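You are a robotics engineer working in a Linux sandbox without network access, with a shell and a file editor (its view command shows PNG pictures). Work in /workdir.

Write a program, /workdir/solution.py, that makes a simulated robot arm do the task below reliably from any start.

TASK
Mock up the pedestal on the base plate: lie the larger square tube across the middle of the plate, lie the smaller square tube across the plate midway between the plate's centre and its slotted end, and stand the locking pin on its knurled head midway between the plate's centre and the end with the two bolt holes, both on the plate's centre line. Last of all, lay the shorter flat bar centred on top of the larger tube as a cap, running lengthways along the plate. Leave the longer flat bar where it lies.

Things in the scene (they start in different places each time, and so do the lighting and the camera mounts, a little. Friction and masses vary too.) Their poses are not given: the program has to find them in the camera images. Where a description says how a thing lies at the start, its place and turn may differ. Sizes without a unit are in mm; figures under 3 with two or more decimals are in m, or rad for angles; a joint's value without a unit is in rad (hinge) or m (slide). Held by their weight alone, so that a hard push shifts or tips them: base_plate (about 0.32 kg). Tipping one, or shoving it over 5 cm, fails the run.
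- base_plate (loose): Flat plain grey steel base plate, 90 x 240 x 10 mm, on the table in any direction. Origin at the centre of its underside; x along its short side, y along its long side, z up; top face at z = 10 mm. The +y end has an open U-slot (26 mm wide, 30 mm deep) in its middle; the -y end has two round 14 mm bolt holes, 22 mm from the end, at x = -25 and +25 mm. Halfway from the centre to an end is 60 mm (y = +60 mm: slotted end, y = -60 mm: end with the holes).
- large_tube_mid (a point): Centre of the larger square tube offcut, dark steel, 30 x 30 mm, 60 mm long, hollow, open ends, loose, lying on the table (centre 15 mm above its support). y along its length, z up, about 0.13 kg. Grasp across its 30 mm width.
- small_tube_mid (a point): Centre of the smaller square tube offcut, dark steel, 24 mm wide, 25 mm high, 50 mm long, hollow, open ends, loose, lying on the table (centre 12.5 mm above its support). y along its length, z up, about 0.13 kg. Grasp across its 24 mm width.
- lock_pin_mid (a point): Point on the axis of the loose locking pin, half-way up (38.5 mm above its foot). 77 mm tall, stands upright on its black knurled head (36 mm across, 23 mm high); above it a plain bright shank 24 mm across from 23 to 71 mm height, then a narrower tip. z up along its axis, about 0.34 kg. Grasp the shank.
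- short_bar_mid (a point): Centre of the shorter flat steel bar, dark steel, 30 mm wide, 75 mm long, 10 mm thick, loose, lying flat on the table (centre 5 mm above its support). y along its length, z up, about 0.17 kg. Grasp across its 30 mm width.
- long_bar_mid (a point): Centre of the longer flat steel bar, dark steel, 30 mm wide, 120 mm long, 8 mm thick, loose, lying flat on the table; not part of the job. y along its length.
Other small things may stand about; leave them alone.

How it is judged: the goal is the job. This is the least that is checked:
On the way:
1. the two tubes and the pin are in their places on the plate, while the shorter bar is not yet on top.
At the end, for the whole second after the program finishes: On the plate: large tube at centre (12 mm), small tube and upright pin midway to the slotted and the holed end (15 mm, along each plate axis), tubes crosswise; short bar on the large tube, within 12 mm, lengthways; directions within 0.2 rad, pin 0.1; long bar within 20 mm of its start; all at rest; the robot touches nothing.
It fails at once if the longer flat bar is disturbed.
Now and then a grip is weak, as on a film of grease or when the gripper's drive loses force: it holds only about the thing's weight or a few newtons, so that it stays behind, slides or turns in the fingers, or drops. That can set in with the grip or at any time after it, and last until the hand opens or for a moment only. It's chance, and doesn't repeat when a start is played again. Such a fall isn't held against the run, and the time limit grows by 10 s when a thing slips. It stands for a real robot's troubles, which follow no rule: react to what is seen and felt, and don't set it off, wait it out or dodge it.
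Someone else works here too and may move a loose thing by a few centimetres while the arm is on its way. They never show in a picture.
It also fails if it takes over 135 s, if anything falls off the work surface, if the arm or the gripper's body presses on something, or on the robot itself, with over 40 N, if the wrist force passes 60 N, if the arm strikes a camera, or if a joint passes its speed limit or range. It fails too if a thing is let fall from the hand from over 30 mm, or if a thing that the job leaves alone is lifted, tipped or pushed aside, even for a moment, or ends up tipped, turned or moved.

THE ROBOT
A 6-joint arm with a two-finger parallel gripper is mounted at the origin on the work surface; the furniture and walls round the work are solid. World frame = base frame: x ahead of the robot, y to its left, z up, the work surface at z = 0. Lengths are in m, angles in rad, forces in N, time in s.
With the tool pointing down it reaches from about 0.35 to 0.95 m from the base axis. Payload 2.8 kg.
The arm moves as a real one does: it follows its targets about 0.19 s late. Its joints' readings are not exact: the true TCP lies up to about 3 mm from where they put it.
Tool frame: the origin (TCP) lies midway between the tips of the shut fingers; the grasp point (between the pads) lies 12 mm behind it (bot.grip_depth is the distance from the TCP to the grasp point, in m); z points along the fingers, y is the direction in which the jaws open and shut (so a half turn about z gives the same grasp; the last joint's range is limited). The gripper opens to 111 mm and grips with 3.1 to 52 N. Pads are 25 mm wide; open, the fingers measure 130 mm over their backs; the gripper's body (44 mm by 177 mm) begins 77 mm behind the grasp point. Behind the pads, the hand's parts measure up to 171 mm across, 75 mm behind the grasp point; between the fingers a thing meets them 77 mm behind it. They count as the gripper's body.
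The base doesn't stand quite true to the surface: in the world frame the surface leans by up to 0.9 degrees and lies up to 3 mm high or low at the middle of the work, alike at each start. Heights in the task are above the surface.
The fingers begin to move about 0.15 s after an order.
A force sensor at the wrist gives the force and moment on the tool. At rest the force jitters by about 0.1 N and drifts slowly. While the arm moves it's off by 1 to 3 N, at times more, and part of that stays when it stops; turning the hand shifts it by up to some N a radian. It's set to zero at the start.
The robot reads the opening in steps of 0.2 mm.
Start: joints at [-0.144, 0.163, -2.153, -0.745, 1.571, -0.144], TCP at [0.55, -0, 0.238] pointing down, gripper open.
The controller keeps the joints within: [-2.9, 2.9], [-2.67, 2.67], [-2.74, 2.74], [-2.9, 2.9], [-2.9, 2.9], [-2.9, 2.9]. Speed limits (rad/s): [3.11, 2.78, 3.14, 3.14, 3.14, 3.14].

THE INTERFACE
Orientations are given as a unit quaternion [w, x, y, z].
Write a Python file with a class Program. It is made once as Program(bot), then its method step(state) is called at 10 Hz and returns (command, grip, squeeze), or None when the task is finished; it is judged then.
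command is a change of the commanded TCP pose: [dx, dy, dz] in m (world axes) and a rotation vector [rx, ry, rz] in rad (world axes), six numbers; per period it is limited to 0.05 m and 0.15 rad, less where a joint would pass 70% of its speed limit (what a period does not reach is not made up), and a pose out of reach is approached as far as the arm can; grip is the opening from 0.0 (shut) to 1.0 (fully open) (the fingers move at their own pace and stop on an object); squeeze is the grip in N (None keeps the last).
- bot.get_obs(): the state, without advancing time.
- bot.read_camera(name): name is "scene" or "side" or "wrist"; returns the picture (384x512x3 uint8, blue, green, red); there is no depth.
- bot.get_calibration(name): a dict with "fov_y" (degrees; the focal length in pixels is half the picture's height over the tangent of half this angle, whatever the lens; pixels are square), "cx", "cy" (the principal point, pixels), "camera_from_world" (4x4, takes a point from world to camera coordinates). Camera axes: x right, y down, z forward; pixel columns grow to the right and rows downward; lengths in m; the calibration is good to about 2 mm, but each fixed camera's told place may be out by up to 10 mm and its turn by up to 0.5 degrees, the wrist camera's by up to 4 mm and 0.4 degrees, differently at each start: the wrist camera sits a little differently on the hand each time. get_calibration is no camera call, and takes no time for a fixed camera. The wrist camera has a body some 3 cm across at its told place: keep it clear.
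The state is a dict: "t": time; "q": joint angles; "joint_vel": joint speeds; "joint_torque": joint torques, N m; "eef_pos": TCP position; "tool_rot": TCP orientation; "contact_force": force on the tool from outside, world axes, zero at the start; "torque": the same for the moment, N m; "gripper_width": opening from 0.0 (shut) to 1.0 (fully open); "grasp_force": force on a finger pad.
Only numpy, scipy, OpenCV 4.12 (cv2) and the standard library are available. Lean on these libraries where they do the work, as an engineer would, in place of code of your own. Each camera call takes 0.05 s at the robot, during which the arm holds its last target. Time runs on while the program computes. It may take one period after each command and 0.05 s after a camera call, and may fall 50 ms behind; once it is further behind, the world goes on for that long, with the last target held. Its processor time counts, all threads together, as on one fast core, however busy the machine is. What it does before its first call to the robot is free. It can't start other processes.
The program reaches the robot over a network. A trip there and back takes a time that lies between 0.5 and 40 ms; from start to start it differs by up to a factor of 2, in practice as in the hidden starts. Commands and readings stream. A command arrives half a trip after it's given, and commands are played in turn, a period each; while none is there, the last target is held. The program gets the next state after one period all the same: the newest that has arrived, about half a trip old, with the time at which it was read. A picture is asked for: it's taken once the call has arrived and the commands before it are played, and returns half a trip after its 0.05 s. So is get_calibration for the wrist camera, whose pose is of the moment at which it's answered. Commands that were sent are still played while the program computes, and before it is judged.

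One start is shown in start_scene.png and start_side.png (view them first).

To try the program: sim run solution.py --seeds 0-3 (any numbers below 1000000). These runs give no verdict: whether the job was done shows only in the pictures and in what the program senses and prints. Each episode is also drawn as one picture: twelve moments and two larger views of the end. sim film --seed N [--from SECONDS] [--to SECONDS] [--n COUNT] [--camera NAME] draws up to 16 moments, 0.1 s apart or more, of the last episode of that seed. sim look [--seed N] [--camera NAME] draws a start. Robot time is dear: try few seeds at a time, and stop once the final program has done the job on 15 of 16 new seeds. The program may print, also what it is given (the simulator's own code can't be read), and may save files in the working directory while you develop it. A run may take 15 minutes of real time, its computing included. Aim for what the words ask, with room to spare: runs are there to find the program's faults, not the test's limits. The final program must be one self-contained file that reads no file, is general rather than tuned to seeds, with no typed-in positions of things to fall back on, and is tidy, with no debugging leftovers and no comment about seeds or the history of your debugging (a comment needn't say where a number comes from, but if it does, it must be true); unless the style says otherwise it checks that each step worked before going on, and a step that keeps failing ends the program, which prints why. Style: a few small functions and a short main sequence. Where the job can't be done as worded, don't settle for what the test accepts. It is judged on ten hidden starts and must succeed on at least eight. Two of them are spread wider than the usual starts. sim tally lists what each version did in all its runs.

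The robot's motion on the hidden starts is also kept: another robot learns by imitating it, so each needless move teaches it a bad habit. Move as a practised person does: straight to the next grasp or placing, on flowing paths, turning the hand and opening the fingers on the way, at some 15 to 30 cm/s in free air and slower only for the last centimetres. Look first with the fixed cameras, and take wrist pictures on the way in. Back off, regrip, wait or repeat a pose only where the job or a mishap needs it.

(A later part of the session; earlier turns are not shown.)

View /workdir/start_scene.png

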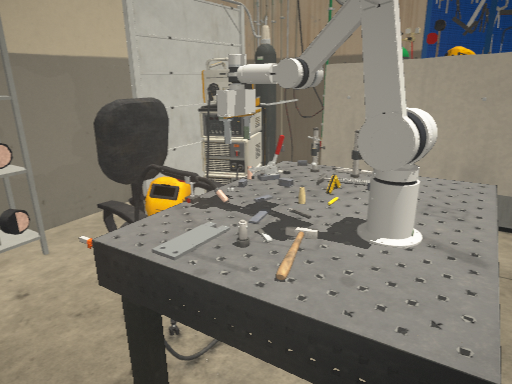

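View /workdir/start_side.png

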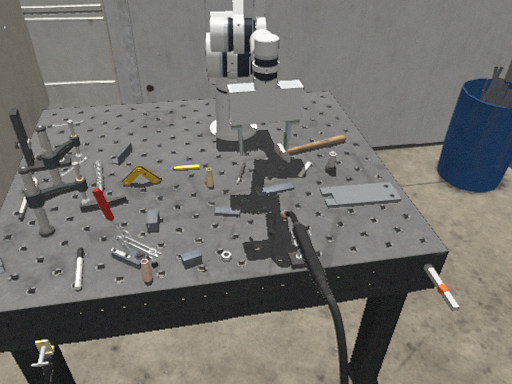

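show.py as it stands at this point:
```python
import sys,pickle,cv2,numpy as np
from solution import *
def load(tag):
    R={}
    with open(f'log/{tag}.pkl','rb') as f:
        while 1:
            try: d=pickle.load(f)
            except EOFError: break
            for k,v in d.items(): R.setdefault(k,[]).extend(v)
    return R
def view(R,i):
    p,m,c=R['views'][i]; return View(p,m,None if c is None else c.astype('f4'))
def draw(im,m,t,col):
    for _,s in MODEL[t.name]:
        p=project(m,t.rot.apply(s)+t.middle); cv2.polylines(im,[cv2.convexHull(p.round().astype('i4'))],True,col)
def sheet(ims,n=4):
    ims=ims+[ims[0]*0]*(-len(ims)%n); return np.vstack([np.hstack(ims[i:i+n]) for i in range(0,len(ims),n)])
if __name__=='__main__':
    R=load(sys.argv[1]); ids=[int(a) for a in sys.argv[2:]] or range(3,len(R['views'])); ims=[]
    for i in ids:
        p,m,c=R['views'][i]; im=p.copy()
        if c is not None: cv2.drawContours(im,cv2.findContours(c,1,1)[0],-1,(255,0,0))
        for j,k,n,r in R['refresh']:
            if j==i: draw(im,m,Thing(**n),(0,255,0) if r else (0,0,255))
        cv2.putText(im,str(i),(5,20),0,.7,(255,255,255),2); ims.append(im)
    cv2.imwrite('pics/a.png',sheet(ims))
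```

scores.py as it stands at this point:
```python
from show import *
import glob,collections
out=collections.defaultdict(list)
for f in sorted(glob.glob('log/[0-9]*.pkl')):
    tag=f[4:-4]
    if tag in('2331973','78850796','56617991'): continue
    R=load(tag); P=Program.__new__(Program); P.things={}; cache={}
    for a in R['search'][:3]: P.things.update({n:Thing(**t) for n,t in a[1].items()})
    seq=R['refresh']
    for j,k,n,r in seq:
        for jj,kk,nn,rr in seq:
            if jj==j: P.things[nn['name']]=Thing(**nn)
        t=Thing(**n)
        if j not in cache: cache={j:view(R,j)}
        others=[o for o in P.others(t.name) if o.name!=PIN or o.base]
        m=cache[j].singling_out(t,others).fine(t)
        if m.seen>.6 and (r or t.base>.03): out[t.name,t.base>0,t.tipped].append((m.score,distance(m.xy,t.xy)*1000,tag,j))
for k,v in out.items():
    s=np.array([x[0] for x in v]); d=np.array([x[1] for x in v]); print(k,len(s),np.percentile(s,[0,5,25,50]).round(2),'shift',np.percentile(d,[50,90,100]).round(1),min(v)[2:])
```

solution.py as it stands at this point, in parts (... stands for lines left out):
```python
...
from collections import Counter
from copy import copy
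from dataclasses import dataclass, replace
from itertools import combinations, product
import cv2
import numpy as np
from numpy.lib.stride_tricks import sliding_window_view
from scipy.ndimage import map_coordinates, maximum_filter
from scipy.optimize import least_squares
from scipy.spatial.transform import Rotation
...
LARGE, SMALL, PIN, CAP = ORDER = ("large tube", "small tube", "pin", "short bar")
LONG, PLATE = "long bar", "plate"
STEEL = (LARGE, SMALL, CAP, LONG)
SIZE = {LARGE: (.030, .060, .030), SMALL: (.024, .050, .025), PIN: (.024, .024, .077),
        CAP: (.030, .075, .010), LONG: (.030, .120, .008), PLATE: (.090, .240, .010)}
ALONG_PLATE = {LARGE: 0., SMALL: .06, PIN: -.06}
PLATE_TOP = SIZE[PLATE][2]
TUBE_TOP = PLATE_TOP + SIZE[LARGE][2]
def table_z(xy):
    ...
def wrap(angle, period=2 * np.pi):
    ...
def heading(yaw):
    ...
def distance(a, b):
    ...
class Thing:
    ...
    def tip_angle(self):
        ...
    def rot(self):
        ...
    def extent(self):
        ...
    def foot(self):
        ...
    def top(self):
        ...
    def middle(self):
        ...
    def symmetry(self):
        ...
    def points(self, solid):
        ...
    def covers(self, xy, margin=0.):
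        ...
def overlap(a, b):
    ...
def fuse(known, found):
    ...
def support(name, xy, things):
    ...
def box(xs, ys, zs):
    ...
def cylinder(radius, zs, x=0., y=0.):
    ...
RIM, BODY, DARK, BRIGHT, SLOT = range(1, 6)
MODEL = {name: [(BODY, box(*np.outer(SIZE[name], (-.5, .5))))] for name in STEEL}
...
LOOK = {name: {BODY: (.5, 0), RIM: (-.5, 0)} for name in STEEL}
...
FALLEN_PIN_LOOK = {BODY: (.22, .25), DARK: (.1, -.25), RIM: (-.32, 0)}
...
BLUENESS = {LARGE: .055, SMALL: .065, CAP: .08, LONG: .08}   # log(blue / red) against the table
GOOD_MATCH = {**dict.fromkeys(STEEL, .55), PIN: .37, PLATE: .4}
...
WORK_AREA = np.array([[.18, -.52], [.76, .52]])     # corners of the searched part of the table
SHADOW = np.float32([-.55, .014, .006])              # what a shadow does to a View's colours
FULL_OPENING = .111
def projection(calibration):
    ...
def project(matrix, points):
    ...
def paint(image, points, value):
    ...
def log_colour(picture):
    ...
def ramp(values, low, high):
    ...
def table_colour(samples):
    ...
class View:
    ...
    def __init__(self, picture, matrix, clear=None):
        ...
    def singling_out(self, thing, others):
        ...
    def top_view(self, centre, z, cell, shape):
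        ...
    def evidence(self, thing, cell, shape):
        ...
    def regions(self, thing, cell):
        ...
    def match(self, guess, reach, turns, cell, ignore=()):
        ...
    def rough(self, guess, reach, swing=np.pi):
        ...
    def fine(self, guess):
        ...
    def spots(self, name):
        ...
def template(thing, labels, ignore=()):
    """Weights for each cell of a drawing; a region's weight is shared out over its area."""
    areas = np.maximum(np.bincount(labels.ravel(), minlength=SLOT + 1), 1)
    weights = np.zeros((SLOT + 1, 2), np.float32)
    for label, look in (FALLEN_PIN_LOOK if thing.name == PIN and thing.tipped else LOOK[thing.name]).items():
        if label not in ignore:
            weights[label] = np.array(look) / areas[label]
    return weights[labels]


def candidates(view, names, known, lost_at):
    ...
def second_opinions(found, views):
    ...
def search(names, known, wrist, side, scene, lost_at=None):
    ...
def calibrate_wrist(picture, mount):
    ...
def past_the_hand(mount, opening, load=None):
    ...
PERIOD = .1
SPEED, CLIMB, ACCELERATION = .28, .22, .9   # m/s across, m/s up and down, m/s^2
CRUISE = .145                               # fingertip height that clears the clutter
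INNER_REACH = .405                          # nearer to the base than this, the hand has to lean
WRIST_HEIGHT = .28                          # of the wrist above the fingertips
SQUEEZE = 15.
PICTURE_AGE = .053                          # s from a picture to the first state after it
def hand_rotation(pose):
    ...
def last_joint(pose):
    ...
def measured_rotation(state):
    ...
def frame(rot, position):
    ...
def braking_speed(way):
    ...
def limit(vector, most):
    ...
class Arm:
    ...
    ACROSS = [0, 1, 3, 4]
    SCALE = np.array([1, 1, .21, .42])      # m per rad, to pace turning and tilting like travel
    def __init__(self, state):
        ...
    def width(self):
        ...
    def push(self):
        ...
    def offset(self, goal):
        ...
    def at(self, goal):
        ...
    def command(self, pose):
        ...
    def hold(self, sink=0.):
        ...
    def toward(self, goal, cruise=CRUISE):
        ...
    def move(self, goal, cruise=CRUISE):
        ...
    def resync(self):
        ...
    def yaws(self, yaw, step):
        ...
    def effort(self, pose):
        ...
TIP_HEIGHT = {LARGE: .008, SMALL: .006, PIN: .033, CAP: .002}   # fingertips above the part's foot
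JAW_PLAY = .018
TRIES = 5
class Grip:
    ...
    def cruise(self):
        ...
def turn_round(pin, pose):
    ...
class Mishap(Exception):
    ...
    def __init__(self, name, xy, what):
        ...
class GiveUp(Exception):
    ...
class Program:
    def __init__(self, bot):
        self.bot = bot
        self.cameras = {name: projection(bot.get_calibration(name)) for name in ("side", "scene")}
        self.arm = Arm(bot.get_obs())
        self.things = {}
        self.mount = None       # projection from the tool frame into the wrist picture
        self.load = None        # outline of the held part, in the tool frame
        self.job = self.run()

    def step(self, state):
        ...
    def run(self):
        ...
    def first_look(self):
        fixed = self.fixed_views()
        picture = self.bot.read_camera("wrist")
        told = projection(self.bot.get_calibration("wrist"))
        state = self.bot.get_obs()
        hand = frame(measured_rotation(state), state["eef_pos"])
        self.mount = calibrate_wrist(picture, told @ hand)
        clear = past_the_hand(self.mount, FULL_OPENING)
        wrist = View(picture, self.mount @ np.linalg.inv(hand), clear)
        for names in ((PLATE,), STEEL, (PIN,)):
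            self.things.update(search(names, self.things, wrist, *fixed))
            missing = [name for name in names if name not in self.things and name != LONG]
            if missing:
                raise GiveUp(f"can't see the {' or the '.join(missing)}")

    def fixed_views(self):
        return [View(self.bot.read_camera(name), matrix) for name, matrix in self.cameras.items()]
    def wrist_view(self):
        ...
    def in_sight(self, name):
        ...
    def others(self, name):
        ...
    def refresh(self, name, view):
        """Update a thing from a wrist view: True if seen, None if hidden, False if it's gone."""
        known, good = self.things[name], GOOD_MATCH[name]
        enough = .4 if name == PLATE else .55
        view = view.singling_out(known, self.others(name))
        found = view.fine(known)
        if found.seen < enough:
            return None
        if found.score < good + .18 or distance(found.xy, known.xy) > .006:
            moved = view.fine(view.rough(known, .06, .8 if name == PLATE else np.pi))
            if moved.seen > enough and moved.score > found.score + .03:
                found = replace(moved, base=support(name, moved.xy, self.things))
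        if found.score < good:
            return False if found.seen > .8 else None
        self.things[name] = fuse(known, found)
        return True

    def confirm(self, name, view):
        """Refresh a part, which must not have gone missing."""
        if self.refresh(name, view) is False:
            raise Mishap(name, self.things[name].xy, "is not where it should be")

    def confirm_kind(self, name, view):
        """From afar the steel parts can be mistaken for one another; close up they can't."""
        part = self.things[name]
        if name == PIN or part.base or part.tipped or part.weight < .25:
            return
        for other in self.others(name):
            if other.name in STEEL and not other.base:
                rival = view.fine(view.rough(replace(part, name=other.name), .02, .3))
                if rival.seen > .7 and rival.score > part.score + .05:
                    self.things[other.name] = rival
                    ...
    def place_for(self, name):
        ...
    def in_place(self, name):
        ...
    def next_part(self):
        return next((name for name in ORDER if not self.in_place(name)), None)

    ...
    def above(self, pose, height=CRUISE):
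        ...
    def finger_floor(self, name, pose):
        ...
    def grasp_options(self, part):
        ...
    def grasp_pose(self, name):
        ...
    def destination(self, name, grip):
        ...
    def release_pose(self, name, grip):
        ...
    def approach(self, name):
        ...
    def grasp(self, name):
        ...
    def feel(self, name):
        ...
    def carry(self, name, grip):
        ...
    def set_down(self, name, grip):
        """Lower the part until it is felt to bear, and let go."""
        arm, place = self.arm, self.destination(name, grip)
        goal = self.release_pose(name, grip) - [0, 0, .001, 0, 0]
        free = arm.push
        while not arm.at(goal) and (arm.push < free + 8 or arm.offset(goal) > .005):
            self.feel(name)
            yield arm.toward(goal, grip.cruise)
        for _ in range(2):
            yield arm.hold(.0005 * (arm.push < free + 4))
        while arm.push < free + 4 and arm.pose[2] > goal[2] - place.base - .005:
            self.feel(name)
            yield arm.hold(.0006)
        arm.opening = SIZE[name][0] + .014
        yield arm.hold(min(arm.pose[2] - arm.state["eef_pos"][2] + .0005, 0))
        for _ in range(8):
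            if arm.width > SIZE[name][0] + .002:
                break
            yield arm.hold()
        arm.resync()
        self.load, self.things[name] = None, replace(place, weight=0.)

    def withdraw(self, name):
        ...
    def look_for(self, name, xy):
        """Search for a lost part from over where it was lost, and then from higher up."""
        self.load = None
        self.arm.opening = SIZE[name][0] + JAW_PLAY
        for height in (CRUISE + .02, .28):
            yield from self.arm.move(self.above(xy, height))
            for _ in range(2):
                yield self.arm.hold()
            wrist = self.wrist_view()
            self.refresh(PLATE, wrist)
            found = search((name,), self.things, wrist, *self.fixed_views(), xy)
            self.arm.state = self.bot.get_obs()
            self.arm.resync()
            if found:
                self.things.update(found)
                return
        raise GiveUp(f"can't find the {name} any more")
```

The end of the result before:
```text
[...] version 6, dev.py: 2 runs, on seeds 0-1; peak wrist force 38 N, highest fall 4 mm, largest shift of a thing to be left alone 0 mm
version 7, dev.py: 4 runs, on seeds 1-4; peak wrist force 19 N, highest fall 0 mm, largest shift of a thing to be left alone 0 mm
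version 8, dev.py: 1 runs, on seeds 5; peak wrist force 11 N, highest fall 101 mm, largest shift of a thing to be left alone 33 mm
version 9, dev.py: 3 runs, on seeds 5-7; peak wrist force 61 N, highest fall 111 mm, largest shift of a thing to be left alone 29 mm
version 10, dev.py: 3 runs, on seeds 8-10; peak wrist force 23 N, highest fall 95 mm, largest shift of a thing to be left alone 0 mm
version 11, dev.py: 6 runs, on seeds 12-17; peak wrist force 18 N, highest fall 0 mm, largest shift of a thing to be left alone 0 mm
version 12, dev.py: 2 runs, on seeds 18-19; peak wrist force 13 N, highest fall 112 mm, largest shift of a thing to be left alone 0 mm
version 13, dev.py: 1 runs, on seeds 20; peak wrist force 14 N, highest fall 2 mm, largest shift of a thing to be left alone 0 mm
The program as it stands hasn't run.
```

```bash
cd /workdir && cat > flip.py <<'E'
from show import *
import glob
for f in sorted(glob.glob('log/[0-9]*.pkl')):
    tag=f[4:-4]
    R=load(tag); P=Program.__new__(Program); P.things={}
    for a in R['search'][:3]: P.things.update({n:Thing(**t) for n,t in a[1].items()})
    if PLATE not in P.things: continue
    o=[]
    def two(v,t,r=.024,sw=.1):
        a=v.fine(v.rough(t,r,sw)); b=v.fine(replace(a,yaw=a.yaw+np.pi)); return f'{a.score-b.score:+.2f}({min(a.seen,b.seen):.1f})'
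    for i in range(3): o.append(two(view(R,i),P.things[PLATE]))
    o.append('|')
    seq=R['refresh']
    for j,k,n,r in seq:
        for jj,kk,nn,rr in seq:
            if jj==j: P.things[nn['name']]=Thing(**nn)
        if n['name']==PLATE and r:
            t=Thing(**n); o.append(two(view(R,j).singling_out(t,[x for x in P.others(PLATE) if x.base]),t,.005,0))
    print(tag,*o)
E
python3 flip.py
```

```text
11230534 +0.13(1.0) +0.09(1.0) +0.15(1.0) | +0.19(0.8) +0.19(0.8) +0.18(0.6) +0.15(0.8) +0.14(0.5) +0.23(0.5) +0.22(0.7) +0.18(0.5)
11230939 +0.09(1.0) +0.04(1.0) +0.17(0.3) | +0.18(0.9) +0.19(0.8) +0.23(0.7) +0.17(0.7) +0.12(0.4) +0.21(0.5) +0.19(0.5) +0.21(0.5)
2331973 +0.12(1.0) +0.12(1.0) +0.32(0.1) | +0.16(0.8) +0.18(0.8) +0.17(0.8) +0.11(0.6) +0.10(0.6) +0.12(0.5) +0.19(0.3) +0.14(0.5)
2334669 +0.12(1.0) +0.12(1.0) +0.19(0.9) | +0.14(0.9) +0.15(0.8) +0.02(0.5) +0.14(0.6) +0.15(0.5) +0.13(0.5) +0.10(0.3) +0.20(0.4)
28142855 +0.11(1.0) +0.12(1.0) +0.13(0.5) | +0.18(0.8) +0.12(1.0) +0.15(0.8) +0.12(0.8) +0.09(0.7) +0.05(0.6) +0.19(0.9) +0.19(0.7) +0.18(0.5) -0.02(0.5)
28143295 +0.11(1.0) +0.14(1.0) +0.27(0.2) | +0.08(0.6) +0.14(0.8) +0.16(0.9) +0.08(0.6) +0.11(0.6) +0.17(0.9) +0.21(0.7) +0.17(0.5)
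36515435 -0.04(1.0) +0.03(1.0) -0.10(0.5) | -0.10(0.7) -0.17(1.0) -0.16(0.8) -0.10(0.6) -0.13(0.6) -0.16(0.6) -0.19(0.8) -0.21(0.8) -0.09(0.5) -0.19(0.7) +0.01(0.4) -0.24(0.4) -0.18(0.6) -0.14(0.7) -0.16(0.8)
44937851 +0.11(1.0) +0.11(1.0) +0.32(0.2) | +0.05(0.6) +0.18(0.8) +0.13(0.4) +0.17(0.8) +0.11(0.6) +0.15(0.6) +0.21(0.7) +0.14(0.5)
44938944 +0.09(1.0) +0.15(1.0) +0.15(0.7) | +0.14(0.7) +0.19(0.8) +0.16(0.8) +0.15(0.6) +0.21(0.7) +0.22(0.7) +0.16(0.5) +0.16(0.5)
44941512 +0.11(1.0) +0.09(1.0) +0.21(0.3) | +0.16(0.8) +0.17(0.8) +0.18(0.8) +0.16(0.8) +0.15(0.5) +0.09(0.6) +0.24(0.5) +0.15(0.5)
44952169 +0.13(1.0) +0.15(1.0) +0.43(0.2) | +0.14(0.8) +0.17(0.8) +0.16(0.5) +0.13(0.7) +0.12(0.6) +0.22(0.5) +0.20(0.8) +0.19(0.7) +0.21(0.5)
56617991 +0.13(1.0) +0.15(1.0) +0.18(0.9) | +0.17(0.5) +0.16(0.8) +0.15(0.6) +0.16(0.8) +0.24(0.6)
67335968 +0.13(1.0) +0.15(1.0) +0.18(0.9) | +0.17(0.5) +0.16(0.8) +0.15(0.6) +0.17(0.8) +0.23(0.6) +0.13(0.6) +0.18(0.5) +0.20(0.4) +0.22(0.4)
67336854 +0.11(1.0) +0.05(1.0) +0.13(0.7) | +0.15(0.6) +0.20(0.8) +0.19(0.7) +0.18(0.8) +0.16(0.9) +0.21(0.8)
67337845 +0.11(1.0) +0.08(1.0) +0.08(0.3) | +0.32(0.5) +0.13(0.8) +0.20(0.6) +0.15(0.8)
78844453 +0.08(1.0) +0.07(1.0) +0.12(0.7) | +0.17(0.9) +0.21(0.8) +0.14(0.6) +0.17(0.8) +0.15(0.6) +0.17(0.5)
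78847101 +0.12(1.0) +0.07(1.0) +0.09(0.1) | +0.13(0.7) +0.18(0.8) +0.20(0.6) +0.11(0.6) +0.16(0.4) +0.15(0.4)
78850796 +0.14(1.0) +0.03(1.0) +0.16(0.5) | +0.16(0.9) +0.12(0.8) +0.19(0.9) +0.17(0.8) +0.18(0.8) +0.23(0.6) +0.15(0.5) +0.13(0.5) +0.13(0.6) +0.12(0.6) +0.13(0.6)
7996883 +0.15(1.0) +0.07(1.0) +0.18(0.9) | +0.20(0.8) +0.14(0.8) +0.22(0.4) +0.17(0.8) +0.16(0.7) +0.15(0.5) +0.20(0.5) +0.22(0.5)
8001820 +0.12(1.0) +0.14(1.0) +0.21(0.2) | +0.19(0.9) +0.21(0.8) +0.07(0.5) +0.14(0.6) +0.18(0.8) +0.20(0.7) +0.20(0.5)
8015898 +0.12(1.0) +0.08(1.0) +0.07(0.6) | +0.19(0.9) +0.09(0.8) +0.19(0.6) +0.15(0.6) +0.17(0.6) +0.11(0.7) +0.07(0.4) +0.20(0.5)
8037537 +0.13(1.0) +0.14(1.0) +0.00(0.0) | +0.20(0.9) +0.22(0.8) +0.13(0.7) +0.08(0.6) +0.23(0.8) +0.20(0.7) +0.11(0.5) +0.16(0.5)
```

```bash
cd /workdir && python3 - <<'E'
import re
s=open('solution.py').read()
def rep(a,b):
    global s
    assert s.count(a)==1,(s.count(a),a); s=s.replace(a,b)
rep('''    for label, look in (FALLEN_PIN_LOOK if thing.name == PIN and thing.tipped else LOOK[thing.name]).items():
''','''    looks = FALLEN_PIN_LOOK if thing.name == PIN and thing.tipped else LOOK[thing.name]
    for label, look in looks.items():
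''')
rep('''        self.load = None        # outline of the held part, in the tool frame
''','''        self.load = None        # outline of the held part, in the tool frame
        self.slot_lead = 0.     # how much better the plate has matched this way round than reversed
''')
rep('''                raise GiveUp(f"can't see the {' or the '.join(missing)}")
''','''                raise GiveUp(f"can't see the {' or the '.join(missing)}")
        for view in (*fixed, wrist):
            self.tell_ends_apart(view)
''')
rep('''        enough = .4 if name == PLATE else .55
        view = view.singling_out(known, self.others(name))
        found = view.fine(known)
        if found.seen < enough:
            return None
        if found.score < good + .18 or distance(found.xy, known.xy) > .006:
            moved = view.fine(view.rough(known, .06, .8 if name == PLATE else np.pi))
            if moved.seen > enough and moved.score > found.score + .03:
                found = replace(moved, base=support(name, moved.xy, self.things))
        if found.score < good:
            return False if found.seen > .8 else None
        self.things[name] = fuse(known, found)
        return True
''','''        view = view.singling_out(known, self.others(name))
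        found = view.fine(known)
        if found.seen < (.45 if name == PLATE else .55):
            return None
        if found.score < good + .15 or distance(found.xy, known.xy) > .006:
            for tipped in {known.tipped, known.tipped or name == PIN}:
                guess = replace(known, tipped=tipped)
                moved = view.fine(view.rough(guess, .06, .8 if name == PLATE else np.pi))
                if moved.seen > .6 and moved.score > found.score + .03:
                    found = replace(moved, base=support(name, moved.xy, self.things))
        if found.score < good:
            return False if found.seen > .8 and found.score < good - .1 else None
        self.things[name] = fuse(known, found)
        if name == PLATE:
            self.tell_ends_apart(view)
        return True

    def tell_ends_apart(self, view):
        """Weigh up which end of the plate is the slotted one, until there is no doubt left."""
        if self.slot_lead > .3:
            return
        plate = self.things[PLATE]
        this_way = view.fine(view.rough(plate, .02, .1))
        reverse = view.fine(replace(this_way, yaw=this_way.yaw + np.pi))
        self.slot_lead += (this_way.score - reverse.score) * min(this_way.seen, reverse.seen) ** 2
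        if self.slot_lead < 0:
            self.things[PLATE], self.slot_lead = replace(plate, yaw=plate.yaw + np.pi), -self.slot_lead
''')
open('solution.py','w').write(s)
E
cat > ranges.py <<'E'
from show import *
import glob,tv
tv.View=View
K=[]
for d in tv.D:
    V=tv.views(d); k={}
    for names in ((PLATE,),STEEL,(PIN,)): k.update(search(names,k,V['wrist'],V['side'],V['scene']))
    K.append(k)
for f in sorted(glob.glob('log/[0-9]*.pkl')):
    R=load(f[4:-4]); k={}
    V=[view(R,2),view(R,0),view(R,1)]
    for names in ((PLATE,),STEEL,(PIN,)): k.update(search(names,k,*V))
    K.append(k)
for n in SIZE:
    p=np.array([k[n].xy for k in K if n in k]); print(n,p.min(0).round(2),p.max(0).round(2),'r',np.hypot(*p.T).min().round(2),np.hypot(*p.T).max().round(2))
im=np.full((700,1100,3),255,'u1')
for k in K:
    for (n,t),c in zip(sorted(k.items()),[(255,0,0),(0,0,0),(0,0,255),(180,180,180),(0,160,0),(255,0,255)]):
        for _,s in MODEL[n][:4 if n==PLATE else 1]:
            p=t.points(s); q=np.c_[550-p[:,1]*1000,850-p[:,0]*1000]; cv2.polylines(im,[cv2.convexHull(q.astype('i4'))],True,c)
cv2.line(im,(550-63,850-555),(550-63,850-800),(0,140,255),8)
cv2.imwrite('pics/b.png',im)
E
python3 ranges.py
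```

View /workdir/pics/b.png

View /workdir/start_scene.png

View /workdir/start_side.png

```text
large tube [ 0.29 -0.32] [0.56 0.4 ] r 0.43 0.6
small tube [ 0.36 -0.34] [0.65 0.42] r 0.43 0.69
pin [ 0.36 -0.31] [0.6  0.33] r 0.45 0.63
short bar [ 0.28 -0.31] [0.6  0.41] r 0.41 0.66
long bar [0.35 0.05] [0.42 0.13] r 0.36 0.44
plate [0.44 0.12] [0.63 0.36] r 0.48 0.71
```

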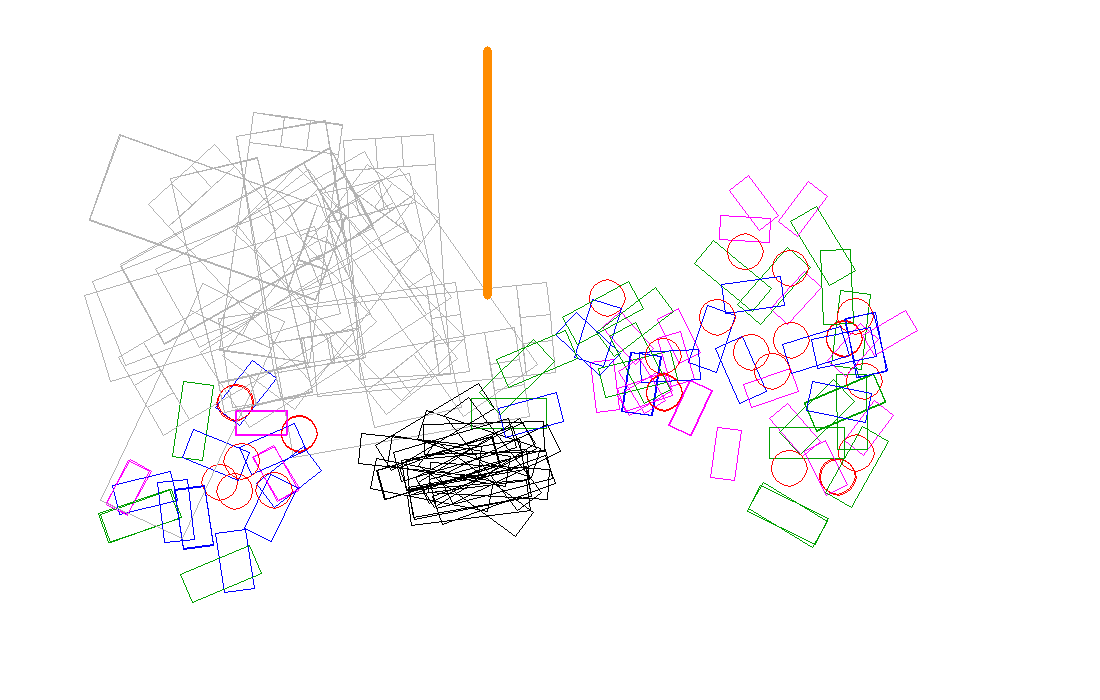

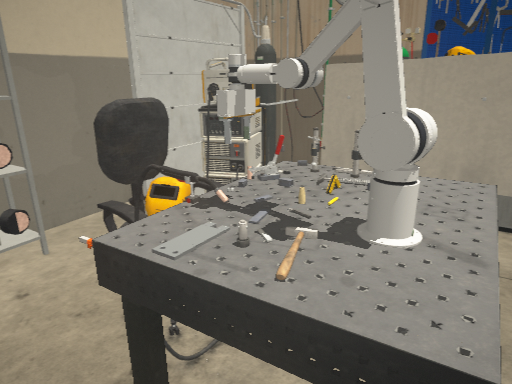

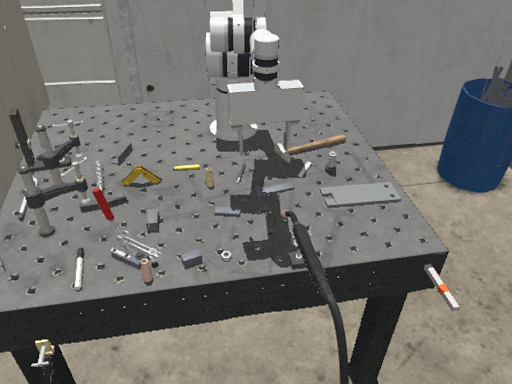

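```bash
cd /workdir && python3 - <<'E'
s=open('solution.py').read()
def rep(a,b):
    global s
    assert s.count(a)==1,(s.count(a),a); s=s.replace(a,b)
rep('''        return next((name for name in ORDER if not self.in_place(name)), None)
''','''        capped = self.things[CAP].base == TUBE_TOP
        return next((name for name in ORDER[capped:] if not self.in_place(name)), None)
''')
rep('''            for _ in range(2):
                yield self.arm.hold()
            wrist = self.wrist_view()
            self.refresh(PLATE, wrist)
''','''            wrist = self.wrist_view()
            if self.refresh(name, wrist) and self.things[name].score > GOOD_MATCH[name] + .15:
                return
            self.refresh(PLATE, wrist)
''')
rep('''        capped = self.things[CAP].base == TUBE_TOP
        return next((name for name in ORDER[capped:] if not self.in_place(name)), None)
''','''        """The first part that is out of place. Under its cap the large tube has to stay."""
        movable = ORDER[1:] if self.things[CAP].base == TUBE_TOP else ORDER
        return next((name for name in movable if not self.in_place(name)), None)
''')
open('solution.py','w').write(s)
E
awk 'length>100{print FILENAME":"FNR": "length}' solution.py
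python3 mkdev.py inject2.txt && sim run dev.py --seeds 20 | grep -v "search \[2,"
```

```text
solution.py:132: 102
solution.py:534: 102
solution.py:628: 101
solution.py:664: 103
solution.py:727: 101
solution.py:729: 102
solution.py:740: 105
solution.py:752: 102
seed 20: ran (52.48 s, 1.2 s of it while the program computed)
  peaks (forces smoothed over 0.04 s; joint_speed as a share of its limit): {'wrist_N': 13.65, 'joint_speed': 0.36}; upsets: ['large_tube was moved 26 mm at 2.1 s']
  printed:
    log 64737894
     2.5 v3 True large tube [359. 361.] yaw -0.35 base 0.00 s0.93/0.99 d45  24ms
     3.4 v4 True large tube [359.7 361.7] yaw -0.33 base 0.00 s0.93/1.00 d1  4ms
     5.9 v5 True plate [503.4 231. ] yaw 0.13 base 0.00 s0.79/0.96 d25  132ms
     8.6 v6 True plate [502.7 231.7] yaw 0.14 base 0.00 s0.74/0.77 d1  64ms
     8.6 v6 True large tube [521.4 233. ] yaw 1.68 base 0.01 s0.86/1.00 d18 err [18.7  1.3] -0.03 40ms
     8.8 v7 True large tube [520.7 233. ] yaw 1.70 base 0.01 s0.84/1.00 d1 err [18.1  1.3] -0.01 8ms
     9.4 v8 True large tube [520.2 233. ] yaw 1.70 base 0.01 s0.86/1.00 d1 err [17.5  1.3] -0.01 8ms
     10.6 v9 None KEPT plate [502.7 231.7] yaw 0.14 base 0.00 s0.74/0.77 d0  16ms
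     14.7 v10 True plate [502.7 229.2] yaw 0.14 base 0.00 s0.76/0.81 d3  16ms
     14.7 v10 True large tube [504.7 225.7] yaw 1.73 base 0.01 s0.80/0.91 d6 err [ 2.  -3.5] 0.02 24ms
     17.0 v11 True small tube [ 622. -196.] yaw -0.04 base 0.00 s0.94/1.00 d1  8ms
     20.6 v12 True plate [502.7 227.9] yaw 0.14 base 0.00 s0.74/0.73 d1  20ms
     23.1 v13 True plate [503.4 227.9] yaw 0.14 base 0.00 s0.71/0.74 d1  16ms
     23.1 v13 True small tube [512.2 289.3] yaw 1.69 base 0.01 s0.79/0.98 d18 err [17.2  2. ] -0.02 16ms
     23.1 v13 True large tube [506.1 225.7] yaw 1.74 base 0.01 s0.86/0.94 d1 err [ 2.7 -2.2] 0.03 8ms
     23.3 v14 True small tube [511.5 289.3] yaw 1.72 base 0.01 s0.83/1.00 d1 err [16.6  2. ] 0.01 8ms
     23.9 v15 True small tube [512.1 289.3] yaw 1.71 base 0.01 s0.81/1.00 d1 err [17.1  2. ] -0.00 8ms
     25.1 v16 None KEPT plate [503.4 227.9] yaw 0.14 base 0.00 s0.71/0.74 d0  20ms
     27.7 v17 True plate [503.4 227.9] yaw 0.14 base 0.00 s0.72/0.79 d0  20ms
     27.7 v17 True small tube [497.  287.3] yaw 1.71 base 0.01 s0.81/0.97 d2 err [2. 0.] 0.00 8ms
     27.7 v17 True large tube [506.1 225.7] yaw 1.73 base 0.01 s0.87/1.00 d0 err [ 2.7 -2.2] 0.02 8ms
     29.6 v18 True pin [ 518. -298.] yaw 0.00 base 0.00 s0.66/1.00 d17  56ms
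     30.0 v19 True pin [ 518.5 -298.5] yaw 0.00 base 0.00 s0.60/0.87 d1  4ms
     33.5 v20 True plate [503.4 227.9] yaw 0.14 base 0.00 s0.76/0.50 d0  20ms
     35.7 v21 True plate [503.4 227.4] yaw 0.14 base 0.00 s0.65/0.54 d0  24ms
     35.7 v21 True pin [529.8 170.5] yaw 1.71 base 0.01 s0.57/1.00 d18 err [18.   2.5] 0.00 60ms
     35.7 v21 True large tube [505.9 225.6] yaw 1.72 base 0.01 s0.77/0.63 d0 err [ 2.5 -1.9] 0.01 8ms
     35.7 v21 True small tube [496.3 286.6] yaw 1.70 base 0.01 s0.78/1.00 d1 err [ 1.2 -0.2] -0.01 12ms
     35.9 v22 True pin [529.1 171.1] yaw 1.71 base 0.01 s0.67/1.00 d1 err [17.3  3.1] 0.00 4ms
     36.3 v23 True pin [529.1 171.1] yaw 1.71 base 0.01 s0.67/1.00 d0 err [17.3  3.1] 0.00 4ms
     37.5 v24 None KEPT plate [503.4 227.4] yaw 0.14 base 0.00 s0.65/0.54 d0  24ms
     40.0 v25 True plate [503.4 226.7] yaw 0.14 base 0.00 s0.70/0.58 d1  20ms
     40.0 v25 True pin [511.8 167. ] yaw 1.71 base 0.01 s0.57/1.00 d1 err [ 0.3 -0.3] 0.00 4ms
     40.0 v25 True large tube [505.5 225.1] yaw 1.71 base 0.01 s0.82/0.79 d1 err [ 2.  -1.6] 0.00 12ms
     40.0 v25 True small tube [496.3 287.2] yaw 1.71 base 0.01 s0.86/1.00 d1 err [1. 1.] 0.00 8ms
     41.0 v26 True short bar [538. -52.] yaw 0.50 base 0.00 s0.90/1.00 d1  12ms
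     41.8 v27 True short bar [538. -52.] yaw 0.53 base 0.00 s0.93/0.97 d0  12ms
     44.5 v28 None KEPT plate [503.4 226.7] yaw 0.14 base 0.00 s0.70/0.58 d0  16ms
     44.5 v28 None KEPT large tube [505.5 225.1] yaw 1.71 base 0.01 s0.82/0.79 d0 err [ 2.  -1.6] 0.00 8ms
     46.8 v29 True plate [504.  227.3] yaw 0.14 base 0.00 s0.72/0.52 d1  24ms
     46.8 v29 True short bar [522.5 228.1] yaw 0.14 base 0.04 s0.64/0.83 d17 err [17.  3.] -0.00 32ms
     46.8 v29 None KEPT large tube [505.5 225.1] yaw 1.71 base 0.01 s0.82/0.79 d0 err [ 1.4 -2.2] -0.00 12ms
     46.8 v29 None KEPT small tube [496.3 287.2] yaw 1.71 base 0.01 s0.86/1.00 d0 err [0.6 0.5] -0.00 8ms
     46.8 v29 True pin [513.1 168.3] yaw 1.71 base 0.01 s0.41/0.97 d2 err [0.7 0.4] 0.00 52ms
     47.6 v30 True short bar [521.8 228.1] yaw 0.12 base 0.04 s0.73/0.83 d1 err [16.3  3. ] -0.02 4ms
     48.7 v31 None KEPT plate [504.  227.3] yaw 0.14 base 0.00 s0.72/0.52 d0  16ms
     48.7 v31 None KEPT large tube [505.5 225.1] yaw 1.71 base 0.01 s0.82/0.79 d0 err [ 1.4 -2.2] -0.00 8ms
     50.9 v32 True plate [504.5 227.8] yaw 0.14 base 0.00 s0.74/0.46 d1  16ms
     50.9 v32 True short bar [506.5 225.1] yaw 0.14 base 0.04 s0.71/0.77 d1 err [1. 0.] 0.00 8ms
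     50.9 v32 None KEPT large tube [505.5 225.1] yaw 1.71 base 0.01 s0.82/0.79 d0 err [ 1.  -2.7] 0.00 4ms
     50.9 v32 None KEPT small tube [496.3 287.2] yaw 1.71 base 0.01 s0.86/1.00 d0 err [-0.1 -0.1] 0.00 4ms
     50.9 v32 True pin [514.1 168.8] yaw 1.71 base 0.01 s0.55/0.93 d1 err [1.5 0.5] 0.00 4ms
    The pedestal is built.
seed 20 drawn, picture: /workdir/pics/film_41_20.png
1 run
```

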